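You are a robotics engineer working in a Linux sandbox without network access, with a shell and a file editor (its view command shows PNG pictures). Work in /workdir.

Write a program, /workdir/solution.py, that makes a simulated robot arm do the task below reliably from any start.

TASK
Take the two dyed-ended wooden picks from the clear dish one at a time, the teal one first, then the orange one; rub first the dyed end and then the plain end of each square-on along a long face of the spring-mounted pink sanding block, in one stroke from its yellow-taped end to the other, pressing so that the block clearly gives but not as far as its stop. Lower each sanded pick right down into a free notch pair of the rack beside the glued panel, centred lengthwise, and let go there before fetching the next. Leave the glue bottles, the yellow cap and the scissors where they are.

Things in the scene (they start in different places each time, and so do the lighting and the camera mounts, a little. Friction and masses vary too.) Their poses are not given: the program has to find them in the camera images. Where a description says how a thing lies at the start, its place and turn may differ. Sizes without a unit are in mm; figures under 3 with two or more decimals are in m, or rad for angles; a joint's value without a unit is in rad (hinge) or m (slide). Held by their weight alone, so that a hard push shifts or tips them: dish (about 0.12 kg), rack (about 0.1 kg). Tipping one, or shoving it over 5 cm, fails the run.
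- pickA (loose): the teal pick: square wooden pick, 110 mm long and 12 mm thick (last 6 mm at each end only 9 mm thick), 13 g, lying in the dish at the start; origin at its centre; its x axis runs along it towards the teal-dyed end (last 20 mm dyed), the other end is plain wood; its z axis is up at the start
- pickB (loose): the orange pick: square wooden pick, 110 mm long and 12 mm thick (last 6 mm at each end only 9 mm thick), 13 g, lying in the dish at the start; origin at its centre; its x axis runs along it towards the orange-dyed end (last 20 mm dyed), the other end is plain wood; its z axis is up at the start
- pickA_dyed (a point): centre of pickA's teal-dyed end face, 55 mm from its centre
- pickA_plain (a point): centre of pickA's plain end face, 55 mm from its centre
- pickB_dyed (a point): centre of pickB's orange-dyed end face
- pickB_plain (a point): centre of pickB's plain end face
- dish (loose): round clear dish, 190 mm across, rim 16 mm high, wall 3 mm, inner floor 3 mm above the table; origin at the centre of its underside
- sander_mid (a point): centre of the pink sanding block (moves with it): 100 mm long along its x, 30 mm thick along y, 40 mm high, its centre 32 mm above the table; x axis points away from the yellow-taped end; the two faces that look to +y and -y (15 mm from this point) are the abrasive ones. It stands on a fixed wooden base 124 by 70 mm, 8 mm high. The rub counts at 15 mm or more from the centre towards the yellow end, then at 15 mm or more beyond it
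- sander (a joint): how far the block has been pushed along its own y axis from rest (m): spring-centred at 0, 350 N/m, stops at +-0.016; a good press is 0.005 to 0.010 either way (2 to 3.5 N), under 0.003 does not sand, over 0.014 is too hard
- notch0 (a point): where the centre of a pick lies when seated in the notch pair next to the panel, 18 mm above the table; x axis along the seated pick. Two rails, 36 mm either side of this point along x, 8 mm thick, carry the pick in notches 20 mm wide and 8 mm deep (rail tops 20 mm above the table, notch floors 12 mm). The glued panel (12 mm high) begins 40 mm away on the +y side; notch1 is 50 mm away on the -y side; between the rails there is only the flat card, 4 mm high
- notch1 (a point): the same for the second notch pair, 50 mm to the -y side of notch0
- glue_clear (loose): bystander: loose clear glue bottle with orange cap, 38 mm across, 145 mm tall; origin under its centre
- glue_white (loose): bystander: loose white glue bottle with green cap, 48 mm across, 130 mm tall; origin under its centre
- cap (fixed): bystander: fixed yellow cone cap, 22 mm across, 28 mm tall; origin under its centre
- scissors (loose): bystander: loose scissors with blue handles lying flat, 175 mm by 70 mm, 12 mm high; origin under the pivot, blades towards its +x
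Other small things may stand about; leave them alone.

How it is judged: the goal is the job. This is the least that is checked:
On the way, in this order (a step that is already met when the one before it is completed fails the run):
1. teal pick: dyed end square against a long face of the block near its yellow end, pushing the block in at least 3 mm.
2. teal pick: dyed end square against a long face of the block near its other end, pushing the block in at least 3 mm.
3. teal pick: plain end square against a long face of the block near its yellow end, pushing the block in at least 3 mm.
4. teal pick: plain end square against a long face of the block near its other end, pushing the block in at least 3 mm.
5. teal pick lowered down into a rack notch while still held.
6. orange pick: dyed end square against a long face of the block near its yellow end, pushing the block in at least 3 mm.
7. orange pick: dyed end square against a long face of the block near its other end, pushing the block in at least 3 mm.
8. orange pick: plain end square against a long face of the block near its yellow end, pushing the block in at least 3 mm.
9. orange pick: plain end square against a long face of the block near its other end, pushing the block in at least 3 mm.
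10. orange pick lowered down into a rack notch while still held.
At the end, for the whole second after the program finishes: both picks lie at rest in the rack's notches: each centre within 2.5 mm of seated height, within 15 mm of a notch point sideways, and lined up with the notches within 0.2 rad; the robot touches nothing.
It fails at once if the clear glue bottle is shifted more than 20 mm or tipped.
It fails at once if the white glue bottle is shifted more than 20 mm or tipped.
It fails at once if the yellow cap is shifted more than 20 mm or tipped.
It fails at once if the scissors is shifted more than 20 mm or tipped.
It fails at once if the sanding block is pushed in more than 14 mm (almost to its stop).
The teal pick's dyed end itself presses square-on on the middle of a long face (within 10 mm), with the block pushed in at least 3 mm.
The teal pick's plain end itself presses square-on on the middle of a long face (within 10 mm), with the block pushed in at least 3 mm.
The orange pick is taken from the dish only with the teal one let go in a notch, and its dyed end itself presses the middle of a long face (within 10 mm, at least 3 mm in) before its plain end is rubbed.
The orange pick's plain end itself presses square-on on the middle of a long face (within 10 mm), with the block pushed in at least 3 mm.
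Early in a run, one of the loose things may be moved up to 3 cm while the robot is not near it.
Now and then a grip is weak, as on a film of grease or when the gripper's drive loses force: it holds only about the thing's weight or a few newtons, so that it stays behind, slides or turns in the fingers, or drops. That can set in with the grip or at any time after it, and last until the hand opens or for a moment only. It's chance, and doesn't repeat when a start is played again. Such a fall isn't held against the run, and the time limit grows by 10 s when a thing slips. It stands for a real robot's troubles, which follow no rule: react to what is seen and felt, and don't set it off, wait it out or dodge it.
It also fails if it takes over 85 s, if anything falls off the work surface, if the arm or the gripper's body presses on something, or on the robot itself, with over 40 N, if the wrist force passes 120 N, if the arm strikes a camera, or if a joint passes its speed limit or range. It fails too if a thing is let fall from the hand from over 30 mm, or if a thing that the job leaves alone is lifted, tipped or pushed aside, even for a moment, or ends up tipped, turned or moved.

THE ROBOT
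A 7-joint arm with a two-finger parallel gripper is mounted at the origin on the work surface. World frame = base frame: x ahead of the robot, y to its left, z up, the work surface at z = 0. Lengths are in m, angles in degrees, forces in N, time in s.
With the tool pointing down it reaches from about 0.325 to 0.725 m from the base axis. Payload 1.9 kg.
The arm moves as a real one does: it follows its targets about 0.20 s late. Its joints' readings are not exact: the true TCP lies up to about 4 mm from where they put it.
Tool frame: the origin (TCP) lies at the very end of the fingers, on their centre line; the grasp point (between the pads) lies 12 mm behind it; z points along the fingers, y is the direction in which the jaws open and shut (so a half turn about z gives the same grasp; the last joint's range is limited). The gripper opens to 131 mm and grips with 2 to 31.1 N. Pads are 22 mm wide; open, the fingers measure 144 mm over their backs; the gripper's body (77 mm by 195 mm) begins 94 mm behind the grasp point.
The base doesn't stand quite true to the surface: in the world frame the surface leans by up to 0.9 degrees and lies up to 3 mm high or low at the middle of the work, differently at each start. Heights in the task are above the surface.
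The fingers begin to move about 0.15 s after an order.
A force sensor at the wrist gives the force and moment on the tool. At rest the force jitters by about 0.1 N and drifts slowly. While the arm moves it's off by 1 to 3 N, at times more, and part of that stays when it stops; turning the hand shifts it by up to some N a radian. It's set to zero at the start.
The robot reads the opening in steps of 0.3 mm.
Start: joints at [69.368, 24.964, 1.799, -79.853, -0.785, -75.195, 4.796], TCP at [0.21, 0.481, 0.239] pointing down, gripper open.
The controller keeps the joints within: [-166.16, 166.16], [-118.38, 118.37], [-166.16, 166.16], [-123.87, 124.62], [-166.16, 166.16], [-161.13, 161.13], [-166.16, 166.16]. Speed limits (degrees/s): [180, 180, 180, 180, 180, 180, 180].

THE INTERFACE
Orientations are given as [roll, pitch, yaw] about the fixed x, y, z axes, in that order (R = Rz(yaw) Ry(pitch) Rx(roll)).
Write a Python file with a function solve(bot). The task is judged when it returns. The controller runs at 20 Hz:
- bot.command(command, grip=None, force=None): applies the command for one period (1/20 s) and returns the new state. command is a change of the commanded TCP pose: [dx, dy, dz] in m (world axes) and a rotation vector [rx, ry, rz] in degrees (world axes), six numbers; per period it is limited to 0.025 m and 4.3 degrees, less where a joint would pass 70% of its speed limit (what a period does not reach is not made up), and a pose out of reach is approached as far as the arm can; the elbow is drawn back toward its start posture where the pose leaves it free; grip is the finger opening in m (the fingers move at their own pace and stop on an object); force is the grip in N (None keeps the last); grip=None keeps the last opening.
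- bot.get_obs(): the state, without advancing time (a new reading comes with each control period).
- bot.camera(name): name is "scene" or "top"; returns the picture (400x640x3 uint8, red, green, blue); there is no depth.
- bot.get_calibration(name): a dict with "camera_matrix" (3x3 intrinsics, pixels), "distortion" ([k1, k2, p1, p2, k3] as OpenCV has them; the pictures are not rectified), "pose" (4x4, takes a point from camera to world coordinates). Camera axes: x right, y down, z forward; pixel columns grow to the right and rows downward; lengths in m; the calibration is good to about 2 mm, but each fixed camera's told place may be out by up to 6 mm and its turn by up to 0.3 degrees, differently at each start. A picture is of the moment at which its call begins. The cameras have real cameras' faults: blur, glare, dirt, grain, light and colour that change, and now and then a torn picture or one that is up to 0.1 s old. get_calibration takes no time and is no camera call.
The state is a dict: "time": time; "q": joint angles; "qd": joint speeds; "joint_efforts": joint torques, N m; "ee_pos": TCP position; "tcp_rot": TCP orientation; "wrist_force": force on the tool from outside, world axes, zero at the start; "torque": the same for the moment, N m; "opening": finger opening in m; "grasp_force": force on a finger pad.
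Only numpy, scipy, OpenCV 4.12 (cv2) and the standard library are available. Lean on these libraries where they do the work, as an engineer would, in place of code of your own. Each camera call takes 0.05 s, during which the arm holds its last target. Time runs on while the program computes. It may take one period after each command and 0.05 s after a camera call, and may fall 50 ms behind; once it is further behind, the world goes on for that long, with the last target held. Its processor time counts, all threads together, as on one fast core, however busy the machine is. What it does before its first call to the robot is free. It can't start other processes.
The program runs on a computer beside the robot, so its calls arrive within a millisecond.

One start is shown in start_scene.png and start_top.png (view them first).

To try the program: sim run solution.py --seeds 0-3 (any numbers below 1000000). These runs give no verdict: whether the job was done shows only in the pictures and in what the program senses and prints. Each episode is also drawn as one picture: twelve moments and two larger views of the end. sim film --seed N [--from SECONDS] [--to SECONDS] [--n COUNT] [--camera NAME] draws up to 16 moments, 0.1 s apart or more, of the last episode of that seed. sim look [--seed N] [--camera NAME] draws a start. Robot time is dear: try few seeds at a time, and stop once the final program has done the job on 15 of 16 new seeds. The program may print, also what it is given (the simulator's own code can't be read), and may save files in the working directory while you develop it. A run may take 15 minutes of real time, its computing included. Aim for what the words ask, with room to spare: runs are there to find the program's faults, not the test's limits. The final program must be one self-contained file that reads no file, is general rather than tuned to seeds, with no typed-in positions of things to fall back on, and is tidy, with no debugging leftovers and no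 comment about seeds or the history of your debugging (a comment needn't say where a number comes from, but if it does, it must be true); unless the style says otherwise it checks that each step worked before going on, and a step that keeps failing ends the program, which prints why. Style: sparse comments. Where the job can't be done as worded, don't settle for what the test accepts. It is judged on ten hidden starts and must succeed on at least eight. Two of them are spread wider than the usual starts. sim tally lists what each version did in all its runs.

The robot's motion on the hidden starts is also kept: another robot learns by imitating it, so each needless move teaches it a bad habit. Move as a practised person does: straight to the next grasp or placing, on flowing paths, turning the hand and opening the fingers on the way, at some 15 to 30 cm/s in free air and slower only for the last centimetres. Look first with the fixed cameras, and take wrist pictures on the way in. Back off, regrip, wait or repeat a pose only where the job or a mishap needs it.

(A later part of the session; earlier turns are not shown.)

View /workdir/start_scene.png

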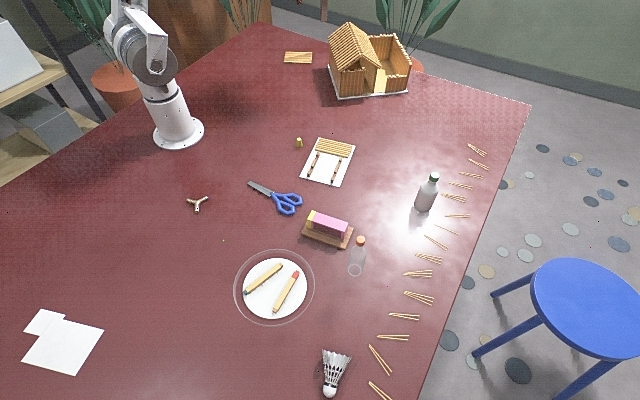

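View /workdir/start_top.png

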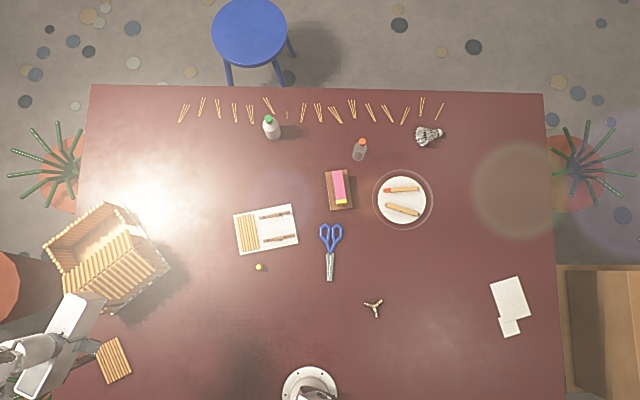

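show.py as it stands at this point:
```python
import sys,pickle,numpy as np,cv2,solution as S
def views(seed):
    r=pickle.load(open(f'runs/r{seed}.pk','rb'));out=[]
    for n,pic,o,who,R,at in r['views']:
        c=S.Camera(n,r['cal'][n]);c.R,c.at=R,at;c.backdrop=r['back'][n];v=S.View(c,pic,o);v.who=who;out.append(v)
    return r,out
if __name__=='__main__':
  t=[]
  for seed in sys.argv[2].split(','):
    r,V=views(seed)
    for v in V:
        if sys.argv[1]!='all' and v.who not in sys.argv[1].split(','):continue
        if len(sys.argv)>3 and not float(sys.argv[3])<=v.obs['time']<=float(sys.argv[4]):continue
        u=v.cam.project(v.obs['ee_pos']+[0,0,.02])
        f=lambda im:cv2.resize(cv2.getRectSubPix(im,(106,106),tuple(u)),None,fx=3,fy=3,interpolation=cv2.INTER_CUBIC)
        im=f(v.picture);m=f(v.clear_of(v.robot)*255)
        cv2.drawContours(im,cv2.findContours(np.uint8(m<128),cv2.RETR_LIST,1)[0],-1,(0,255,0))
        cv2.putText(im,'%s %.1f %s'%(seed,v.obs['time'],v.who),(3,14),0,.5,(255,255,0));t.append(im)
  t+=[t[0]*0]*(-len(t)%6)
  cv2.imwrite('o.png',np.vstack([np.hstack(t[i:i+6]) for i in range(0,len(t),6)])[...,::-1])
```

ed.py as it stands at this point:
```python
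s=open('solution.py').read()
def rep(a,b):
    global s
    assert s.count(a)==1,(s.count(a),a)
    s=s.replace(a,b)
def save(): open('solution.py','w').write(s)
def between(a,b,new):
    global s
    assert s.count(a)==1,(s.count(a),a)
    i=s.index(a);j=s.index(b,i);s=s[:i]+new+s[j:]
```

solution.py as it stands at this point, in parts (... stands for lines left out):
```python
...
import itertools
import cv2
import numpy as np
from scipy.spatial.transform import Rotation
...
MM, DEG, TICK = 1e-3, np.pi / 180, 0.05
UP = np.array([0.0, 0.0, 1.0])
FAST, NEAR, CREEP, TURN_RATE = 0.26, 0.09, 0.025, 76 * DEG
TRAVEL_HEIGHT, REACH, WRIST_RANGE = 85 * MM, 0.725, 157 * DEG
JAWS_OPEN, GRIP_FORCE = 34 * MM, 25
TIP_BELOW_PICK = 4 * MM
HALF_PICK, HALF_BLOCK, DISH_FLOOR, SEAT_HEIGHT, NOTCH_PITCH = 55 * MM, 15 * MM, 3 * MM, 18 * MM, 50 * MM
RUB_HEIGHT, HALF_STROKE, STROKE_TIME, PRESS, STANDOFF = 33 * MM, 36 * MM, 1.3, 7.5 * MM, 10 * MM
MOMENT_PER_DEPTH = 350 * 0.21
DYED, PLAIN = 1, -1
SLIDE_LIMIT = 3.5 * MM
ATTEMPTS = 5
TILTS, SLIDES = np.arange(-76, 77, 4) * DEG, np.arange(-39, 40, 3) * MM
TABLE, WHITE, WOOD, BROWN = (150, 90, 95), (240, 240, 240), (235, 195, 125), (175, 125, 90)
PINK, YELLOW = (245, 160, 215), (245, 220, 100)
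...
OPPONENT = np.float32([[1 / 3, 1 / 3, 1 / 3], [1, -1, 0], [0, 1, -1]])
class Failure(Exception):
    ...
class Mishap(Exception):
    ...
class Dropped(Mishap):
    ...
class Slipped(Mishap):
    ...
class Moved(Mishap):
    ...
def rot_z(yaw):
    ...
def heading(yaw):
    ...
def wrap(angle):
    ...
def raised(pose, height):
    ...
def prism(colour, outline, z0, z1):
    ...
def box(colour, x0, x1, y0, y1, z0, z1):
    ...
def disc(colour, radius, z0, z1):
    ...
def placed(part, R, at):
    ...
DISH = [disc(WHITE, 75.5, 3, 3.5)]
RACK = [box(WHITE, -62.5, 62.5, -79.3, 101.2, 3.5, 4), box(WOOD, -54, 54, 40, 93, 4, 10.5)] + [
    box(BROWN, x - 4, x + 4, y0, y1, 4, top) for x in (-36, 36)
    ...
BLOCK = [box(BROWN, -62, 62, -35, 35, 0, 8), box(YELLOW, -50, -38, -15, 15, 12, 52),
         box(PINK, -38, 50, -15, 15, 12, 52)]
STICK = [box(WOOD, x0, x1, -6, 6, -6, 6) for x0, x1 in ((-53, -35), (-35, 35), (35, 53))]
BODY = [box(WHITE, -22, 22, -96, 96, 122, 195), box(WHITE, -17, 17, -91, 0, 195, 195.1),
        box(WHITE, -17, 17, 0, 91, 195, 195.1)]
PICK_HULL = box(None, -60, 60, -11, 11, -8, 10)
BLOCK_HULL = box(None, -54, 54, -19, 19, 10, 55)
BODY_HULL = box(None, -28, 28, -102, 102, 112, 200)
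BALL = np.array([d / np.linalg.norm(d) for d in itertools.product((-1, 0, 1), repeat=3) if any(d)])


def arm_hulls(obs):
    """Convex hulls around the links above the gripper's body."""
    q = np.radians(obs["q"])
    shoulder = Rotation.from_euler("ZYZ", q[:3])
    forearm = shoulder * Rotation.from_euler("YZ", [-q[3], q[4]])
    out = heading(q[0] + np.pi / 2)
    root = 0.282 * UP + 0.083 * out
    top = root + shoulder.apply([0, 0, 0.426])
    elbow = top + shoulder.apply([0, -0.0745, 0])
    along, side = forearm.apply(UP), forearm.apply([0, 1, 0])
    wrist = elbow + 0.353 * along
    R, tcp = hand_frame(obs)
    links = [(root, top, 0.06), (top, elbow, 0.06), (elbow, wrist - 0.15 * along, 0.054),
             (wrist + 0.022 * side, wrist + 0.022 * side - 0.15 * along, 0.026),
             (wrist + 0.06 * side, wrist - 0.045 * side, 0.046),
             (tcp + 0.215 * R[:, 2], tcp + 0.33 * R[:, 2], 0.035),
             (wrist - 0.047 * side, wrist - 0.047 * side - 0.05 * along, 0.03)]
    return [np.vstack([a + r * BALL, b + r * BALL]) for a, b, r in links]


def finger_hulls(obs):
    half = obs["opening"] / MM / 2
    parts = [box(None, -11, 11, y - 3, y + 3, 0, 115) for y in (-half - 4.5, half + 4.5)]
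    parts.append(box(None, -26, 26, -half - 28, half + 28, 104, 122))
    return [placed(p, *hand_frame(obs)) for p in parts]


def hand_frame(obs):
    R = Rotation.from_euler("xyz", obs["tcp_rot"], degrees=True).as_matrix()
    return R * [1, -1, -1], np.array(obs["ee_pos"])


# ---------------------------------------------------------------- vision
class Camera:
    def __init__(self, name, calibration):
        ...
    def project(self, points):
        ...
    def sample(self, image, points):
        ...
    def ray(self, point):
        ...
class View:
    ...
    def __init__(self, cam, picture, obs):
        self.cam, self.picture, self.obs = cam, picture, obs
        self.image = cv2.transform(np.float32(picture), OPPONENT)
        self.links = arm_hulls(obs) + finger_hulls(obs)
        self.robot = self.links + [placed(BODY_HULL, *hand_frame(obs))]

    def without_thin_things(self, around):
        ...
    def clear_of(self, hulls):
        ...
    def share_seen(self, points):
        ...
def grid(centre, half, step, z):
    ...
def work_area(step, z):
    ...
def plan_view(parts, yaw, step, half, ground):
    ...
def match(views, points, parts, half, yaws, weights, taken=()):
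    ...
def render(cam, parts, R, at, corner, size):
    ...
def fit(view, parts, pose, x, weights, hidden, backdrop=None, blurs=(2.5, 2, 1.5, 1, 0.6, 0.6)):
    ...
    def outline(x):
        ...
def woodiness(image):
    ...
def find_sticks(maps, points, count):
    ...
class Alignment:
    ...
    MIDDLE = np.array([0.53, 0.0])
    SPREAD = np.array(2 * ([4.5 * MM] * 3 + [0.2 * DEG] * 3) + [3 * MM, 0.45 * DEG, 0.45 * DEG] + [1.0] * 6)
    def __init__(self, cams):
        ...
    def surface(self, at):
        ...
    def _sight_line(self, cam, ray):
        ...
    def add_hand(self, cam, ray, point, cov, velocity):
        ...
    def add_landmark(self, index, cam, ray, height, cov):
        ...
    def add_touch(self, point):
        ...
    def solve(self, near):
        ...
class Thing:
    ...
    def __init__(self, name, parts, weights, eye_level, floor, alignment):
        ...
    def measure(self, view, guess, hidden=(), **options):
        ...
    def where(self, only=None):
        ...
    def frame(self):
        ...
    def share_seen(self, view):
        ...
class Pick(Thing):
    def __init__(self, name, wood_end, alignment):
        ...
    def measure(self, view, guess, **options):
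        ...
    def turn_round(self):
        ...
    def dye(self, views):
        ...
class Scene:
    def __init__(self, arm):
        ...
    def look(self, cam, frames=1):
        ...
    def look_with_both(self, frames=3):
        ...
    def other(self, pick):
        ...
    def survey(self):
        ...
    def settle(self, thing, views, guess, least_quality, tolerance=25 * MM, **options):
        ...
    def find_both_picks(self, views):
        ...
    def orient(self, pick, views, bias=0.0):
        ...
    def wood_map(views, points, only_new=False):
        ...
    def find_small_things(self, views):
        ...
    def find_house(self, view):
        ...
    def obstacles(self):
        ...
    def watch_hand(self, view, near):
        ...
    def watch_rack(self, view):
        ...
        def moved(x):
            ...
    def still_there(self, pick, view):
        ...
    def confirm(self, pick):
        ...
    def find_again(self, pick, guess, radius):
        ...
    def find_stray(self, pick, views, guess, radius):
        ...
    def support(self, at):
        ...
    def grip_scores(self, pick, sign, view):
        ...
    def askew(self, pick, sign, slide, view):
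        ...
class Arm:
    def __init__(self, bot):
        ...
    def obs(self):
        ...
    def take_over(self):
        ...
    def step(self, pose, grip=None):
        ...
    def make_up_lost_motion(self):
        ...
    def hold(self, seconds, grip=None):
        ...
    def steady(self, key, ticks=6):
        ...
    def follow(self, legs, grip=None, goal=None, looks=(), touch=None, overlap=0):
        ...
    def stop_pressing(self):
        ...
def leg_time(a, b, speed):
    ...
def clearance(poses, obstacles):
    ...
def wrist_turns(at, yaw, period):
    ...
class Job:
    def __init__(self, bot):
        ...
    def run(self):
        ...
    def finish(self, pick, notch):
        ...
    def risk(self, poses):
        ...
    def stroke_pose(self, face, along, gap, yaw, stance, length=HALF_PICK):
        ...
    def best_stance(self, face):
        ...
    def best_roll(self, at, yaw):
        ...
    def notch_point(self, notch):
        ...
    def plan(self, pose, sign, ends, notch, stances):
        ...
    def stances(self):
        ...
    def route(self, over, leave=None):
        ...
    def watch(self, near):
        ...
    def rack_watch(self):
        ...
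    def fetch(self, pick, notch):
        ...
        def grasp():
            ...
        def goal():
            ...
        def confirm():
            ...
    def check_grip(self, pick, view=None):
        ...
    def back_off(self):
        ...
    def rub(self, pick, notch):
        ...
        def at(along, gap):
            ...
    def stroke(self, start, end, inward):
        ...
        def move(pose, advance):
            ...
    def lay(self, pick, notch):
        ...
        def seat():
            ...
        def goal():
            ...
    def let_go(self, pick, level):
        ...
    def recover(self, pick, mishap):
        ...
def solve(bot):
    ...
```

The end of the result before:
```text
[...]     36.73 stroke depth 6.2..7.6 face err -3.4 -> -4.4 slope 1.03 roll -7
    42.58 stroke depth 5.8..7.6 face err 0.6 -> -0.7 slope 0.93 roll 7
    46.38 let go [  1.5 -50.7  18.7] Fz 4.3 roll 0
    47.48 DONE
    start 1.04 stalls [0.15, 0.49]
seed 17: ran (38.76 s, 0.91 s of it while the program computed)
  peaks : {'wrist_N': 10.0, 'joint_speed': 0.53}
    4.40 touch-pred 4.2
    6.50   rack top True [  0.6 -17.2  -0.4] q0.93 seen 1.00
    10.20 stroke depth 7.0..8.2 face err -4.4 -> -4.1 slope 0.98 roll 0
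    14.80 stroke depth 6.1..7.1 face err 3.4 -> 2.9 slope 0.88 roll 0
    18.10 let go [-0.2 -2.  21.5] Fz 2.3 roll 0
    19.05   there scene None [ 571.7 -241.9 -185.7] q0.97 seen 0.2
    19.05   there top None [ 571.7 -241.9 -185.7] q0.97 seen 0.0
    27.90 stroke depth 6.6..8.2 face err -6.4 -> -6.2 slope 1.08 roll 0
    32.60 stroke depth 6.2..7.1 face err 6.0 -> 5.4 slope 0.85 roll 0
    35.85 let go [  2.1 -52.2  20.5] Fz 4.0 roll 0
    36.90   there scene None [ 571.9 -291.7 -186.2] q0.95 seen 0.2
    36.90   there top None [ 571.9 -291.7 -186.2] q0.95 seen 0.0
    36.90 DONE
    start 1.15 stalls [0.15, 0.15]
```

```bash
cd /workdir; cat > t10.py <<'E'
from show import *
t=[]
for seed in (9,0,6,10,16,17):
    r,V=views(seed)
    V=[v for v in V if v.who in('fetch','rub','<lambda>')]
    sel=[v for v in V if v.who=='fetch'][:2]+[v for v in V if v.who=='rub'][:1]
    lg=[e[1] for e in r['ev'] if e[0]=='letgo'][0]
    sel+=[v for v in V if lg-1.6<v.obs['time']<lg][-3:-1]
    sel+=[v for v in V if v.cam.name=='top' and 6<v.obs['time']<10][-1:]
    for v in (sel+sel)[:6]:
        R,tcp=S.hand_frame(v.obs)
        x,cov,q=S.fit(v,S.BODY,lambda x:(S.rot_z(x[2])@R,tcp+[x[0],x[1],0]),[0,0,0],(1,1.5,1),v.links,v.cam.backdrop)
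        u=v.cam.project(tcp+[0,0,.15]).round();n=128;k=2.5
        f=lambda im:cv2.resize(cv2.getRectSubPix(im,(n+1,n+1),tuple(u)),None,fx=k,fy=k,interpolation=cv2.INTER_CUBIC)
        im=f(v.picture);m=f(v.clear_of(v.links)*255)
        cv2.drawContours(im,cv2.findContours(np.uint8(m<128),cv2.RETR_LIST,1)[0],-1,(0,0,255))
        p=np.int32(((v.cam.project(S.placed(S.BODY[0],S.rot_z(x[2])@R,tcp+[x[0],x[1],0]))-u+n/2+.5)*k-.5)*16)
        cv2.polylines(im,[p[:4],p[4:]],True,(0,255,0),1,8,4)
        cv2.putText(im,'%s %.1f q%.2f'%(seed,v.obs['time'],q),(3,14),0,.5,(255,255,0));t.append(im)
cv2.imwrite('o.png',np.vstack([np.hstack(t[i:i+6]) for i in range(0,len(t),6)])[...,::-1])
E
python3 t10.py
```

View /workdir/o.png

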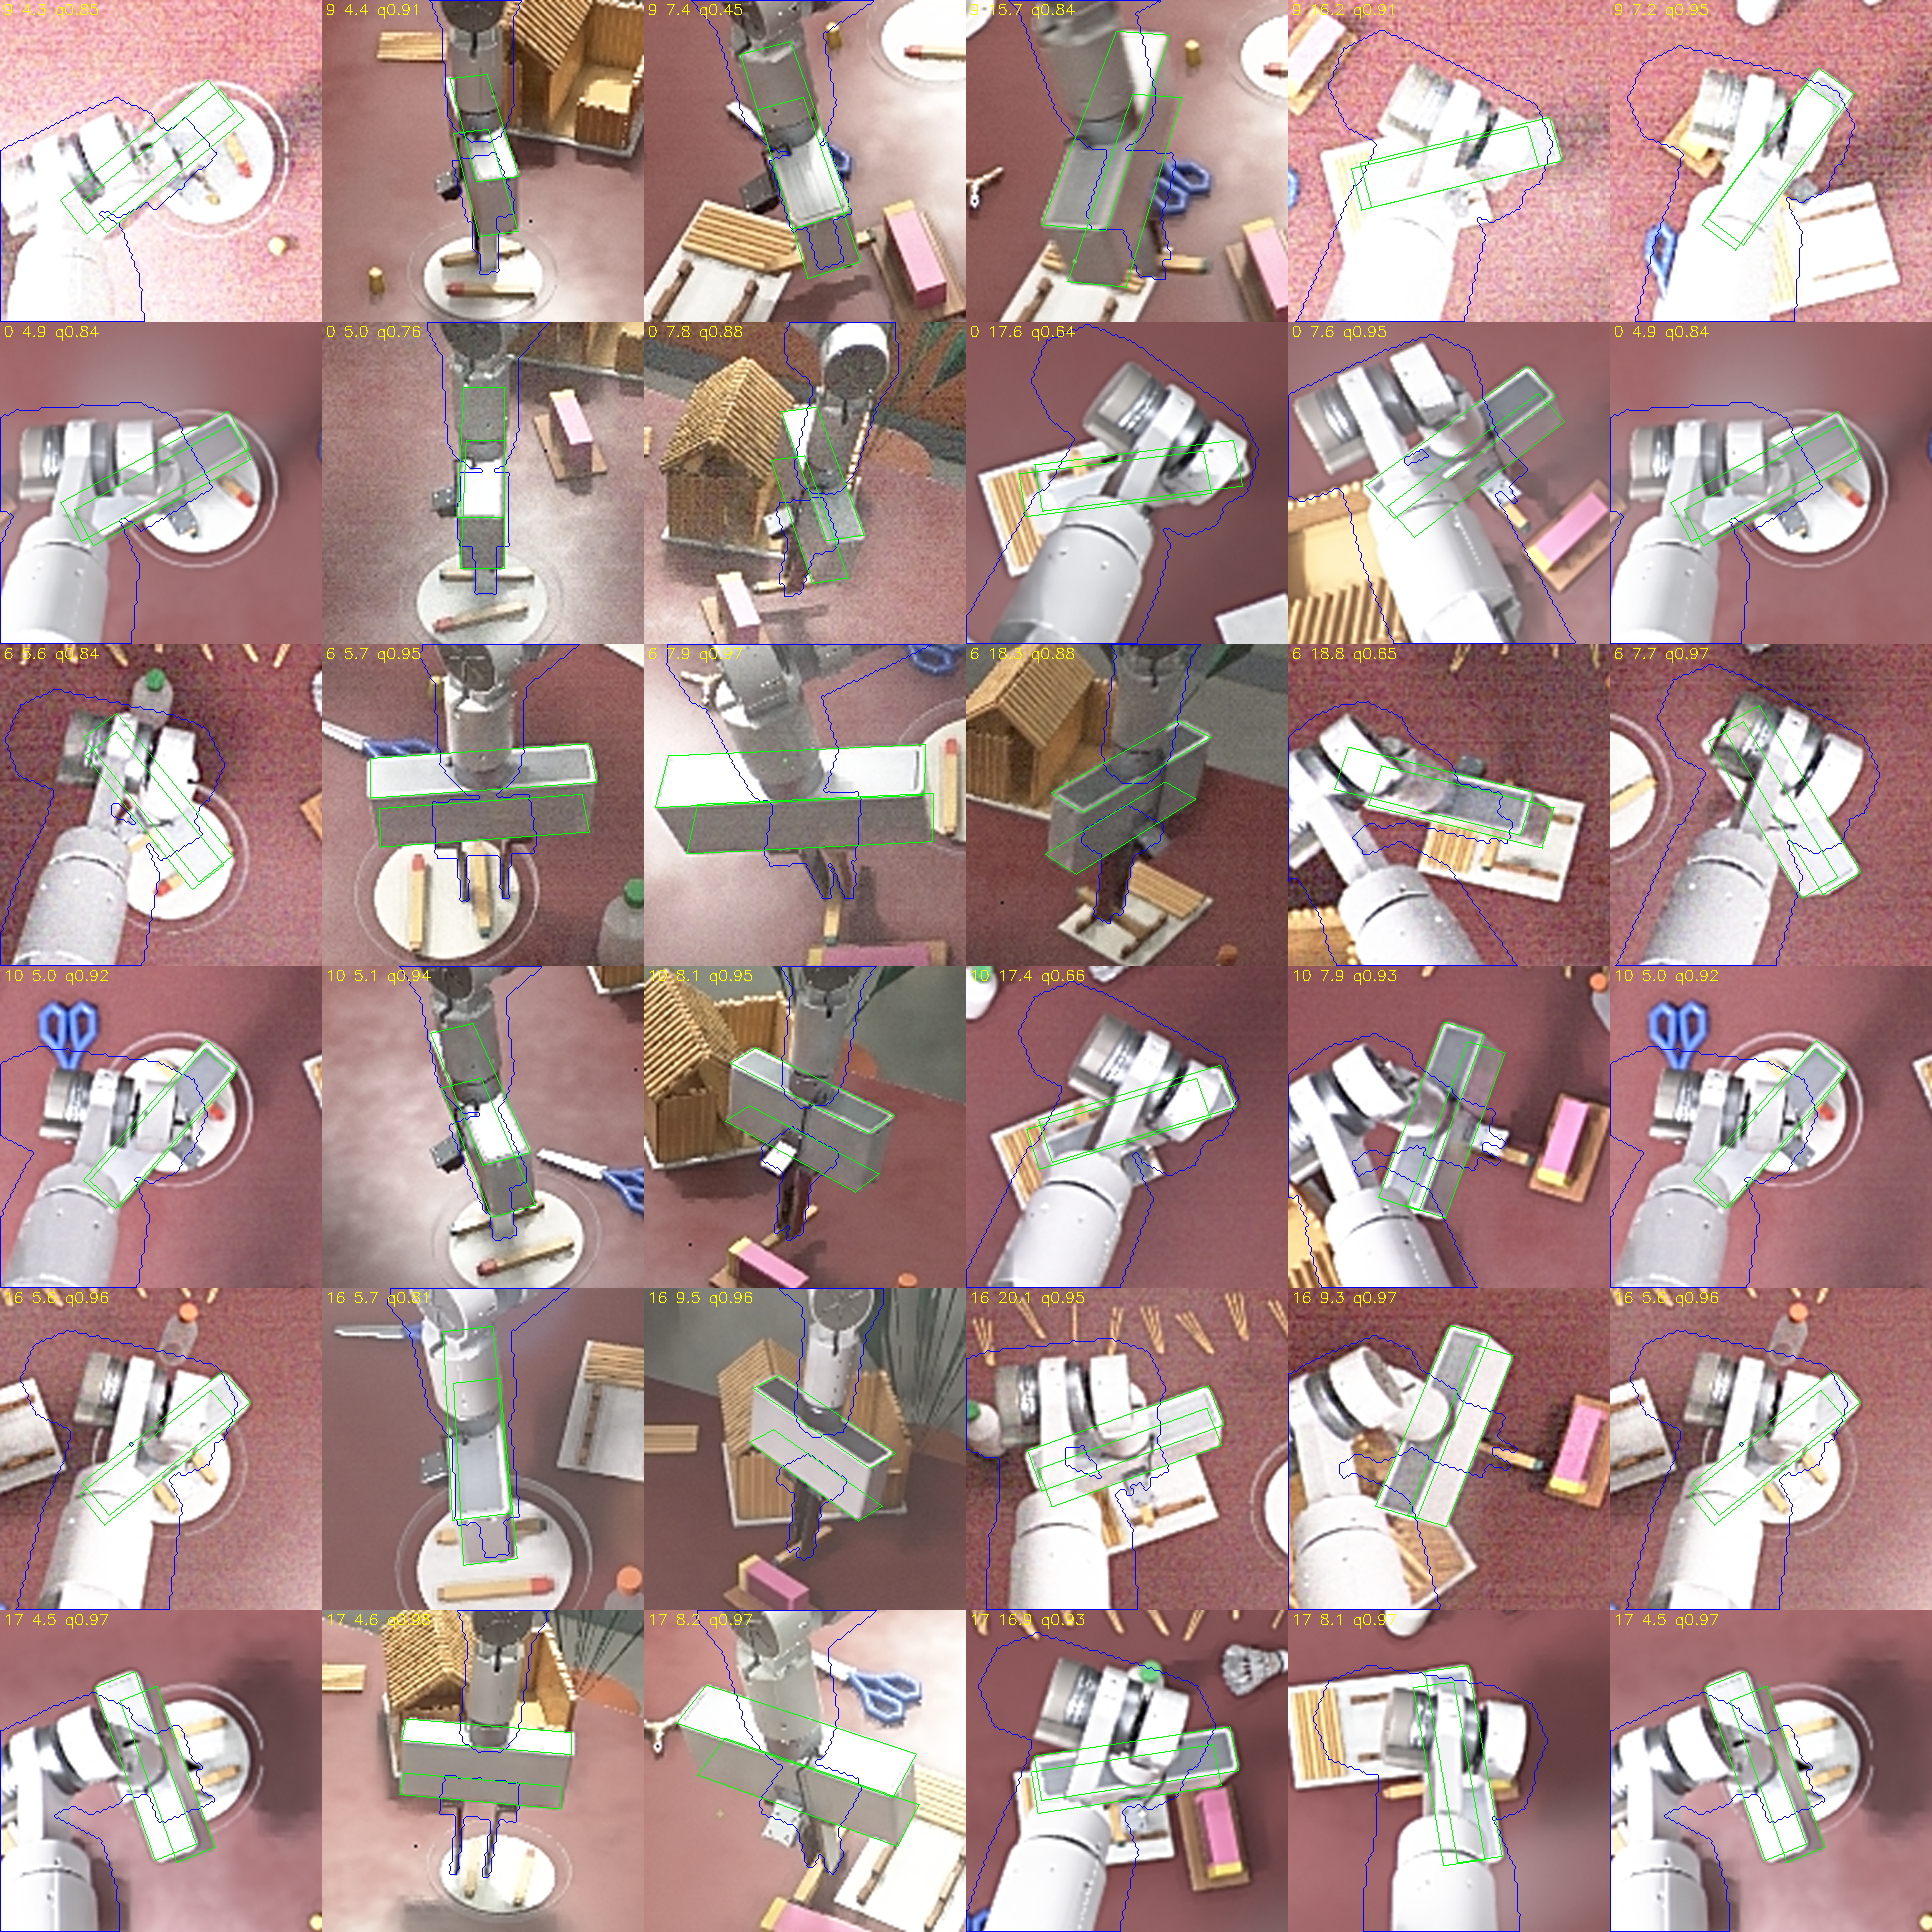

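```bash
cd /workdir; python3 - <<'E'
from ed import *
between("def arm_hulls","def hand_frame",'''def joint_frames(obs):
    """Origin and orientation of the frame after each of the seven joints."""
    at, R, frames = np.zeros(3), np.eye(3), []
    for (offset, axis), angle in zip(LINKS, np.radians(obs["q"])):
        at = at + R @ offset
        R = R @ cv2.Rodrigues(angle * np.array(axis, float))[0]
        frames.append((at, R))
    return frames


def arm_hulls(obs):
    """Convex hulls around the links above the gripper's body."""
    frames = joint_frames(obs)
    hulls = []
    for joint, a, b, radius in LINK_SHAPES:
        at, R = frames[joint]
        hulls.append(np.vstack([at + (end + radius * BALL) @ R.T * MM for end in (a, b)]))
    return hulls


def finger_hulls(obs):
    half = obs["opening"] / MM / 2
    parts = [box(None, -11, 11, y - 3, y + 3, 0, 115) for y in (-half - 4.5, half + 4.5)]
    return [placed(p, *hand_frame(obs)) for p in parts + [BRACKET, box(None, -20, 20, -half - 26, half + 26, 108, 122)]]


''')
rep('''BALL =''','''BRACKET = box(None, -58, -22, -17, 17, 104, 135)
LINKS = [((0, 0, 0), (0, 0, 1)), ((0, 0.083, 0.2818), (0, 1, 0)), ((0, 0, 0.4262), (0, 0, 1)),
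         ((0, -0.0745, 0), (0, -1, 0)), ((0, 0, 0.3527), (0, 0, 1)), ((0, -0.0467, 0), (0, -1, 0)),
         ((0, 0, 0), (0, 0, 1))]
LINK_SHAPES = [(1, (0, 0, 0), (0, 0, 426), 60), (2, (0, 0, 0), (0, -75, 0), 60), (3, (0, 0, 0), (0, 0, 205), 52),
               (4, (0, 20, 0), (0, 20, -140), 22), (4, (0, 52, 0), (0, -40, 0), 38),
               (5, (0, 0, 0), (0, 0, 125), 33)]
BALL =''')
rep('''        self.links = arm_hulls(obs) + finger_hulls(obs)
        self.robot = self.links + [placed''','''        self.links = arm_hulls(obs)
        self.robot = self.links + finger_hulls(obs) + [placed''')
save()
E
cat > t11.py <<'E'
from show import *
import glob
t=[]
for seed,ti in ((0,4.9),(0,7.6),(0,17.6),(10,7.9),(16,20.1),(17,8.1),(9,4.4),(9,7.4),(10,8.1),(16,5.7),(17,8.2),(6,18.8)):
    r,V=views(seed);v=min(V,key=lambda v:abs(v.obs['time']-ti))
    R,tcp=S.hand_frame(v.obs);u=v.cam.project(tcp+[0,0,.19]).round();n=150;k=3.2
    f=lambda im:cv2.resize(cv2.getRectSubPix(im,(n+1,n+1),tuple(u)),None,fx=k,fy=k,interpolation=cv2.INTER_CUBIC)
    im=f(v.picture)
    for h,c in((v.links,(0,0,255)),([S.placed(S.BRACKET,R,tcp)],(0,255,0))):
        m=f(v.clear_of(h)*255);cv2.drawContours(im,cv2.findContours(np.uint8(m<128),cv2.RETR_LIST,1)[0],-1,c)
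    t.append(im)
at,R=S.joint_frames(v.obs)[-1];print(at+R[:,2]*.3386-v.obs['ee_pos'])
cv2.imwrite('o.png',np.vstack([np.hstack(t[i:i+4]) for i in range(0,len(t),4)])[...,::-1])
E
python3 t11.py
```

View /workdir/o.png

```text
[ 3.95273881e-05 -6.20996194e-05 -3.11379450e-05]
```

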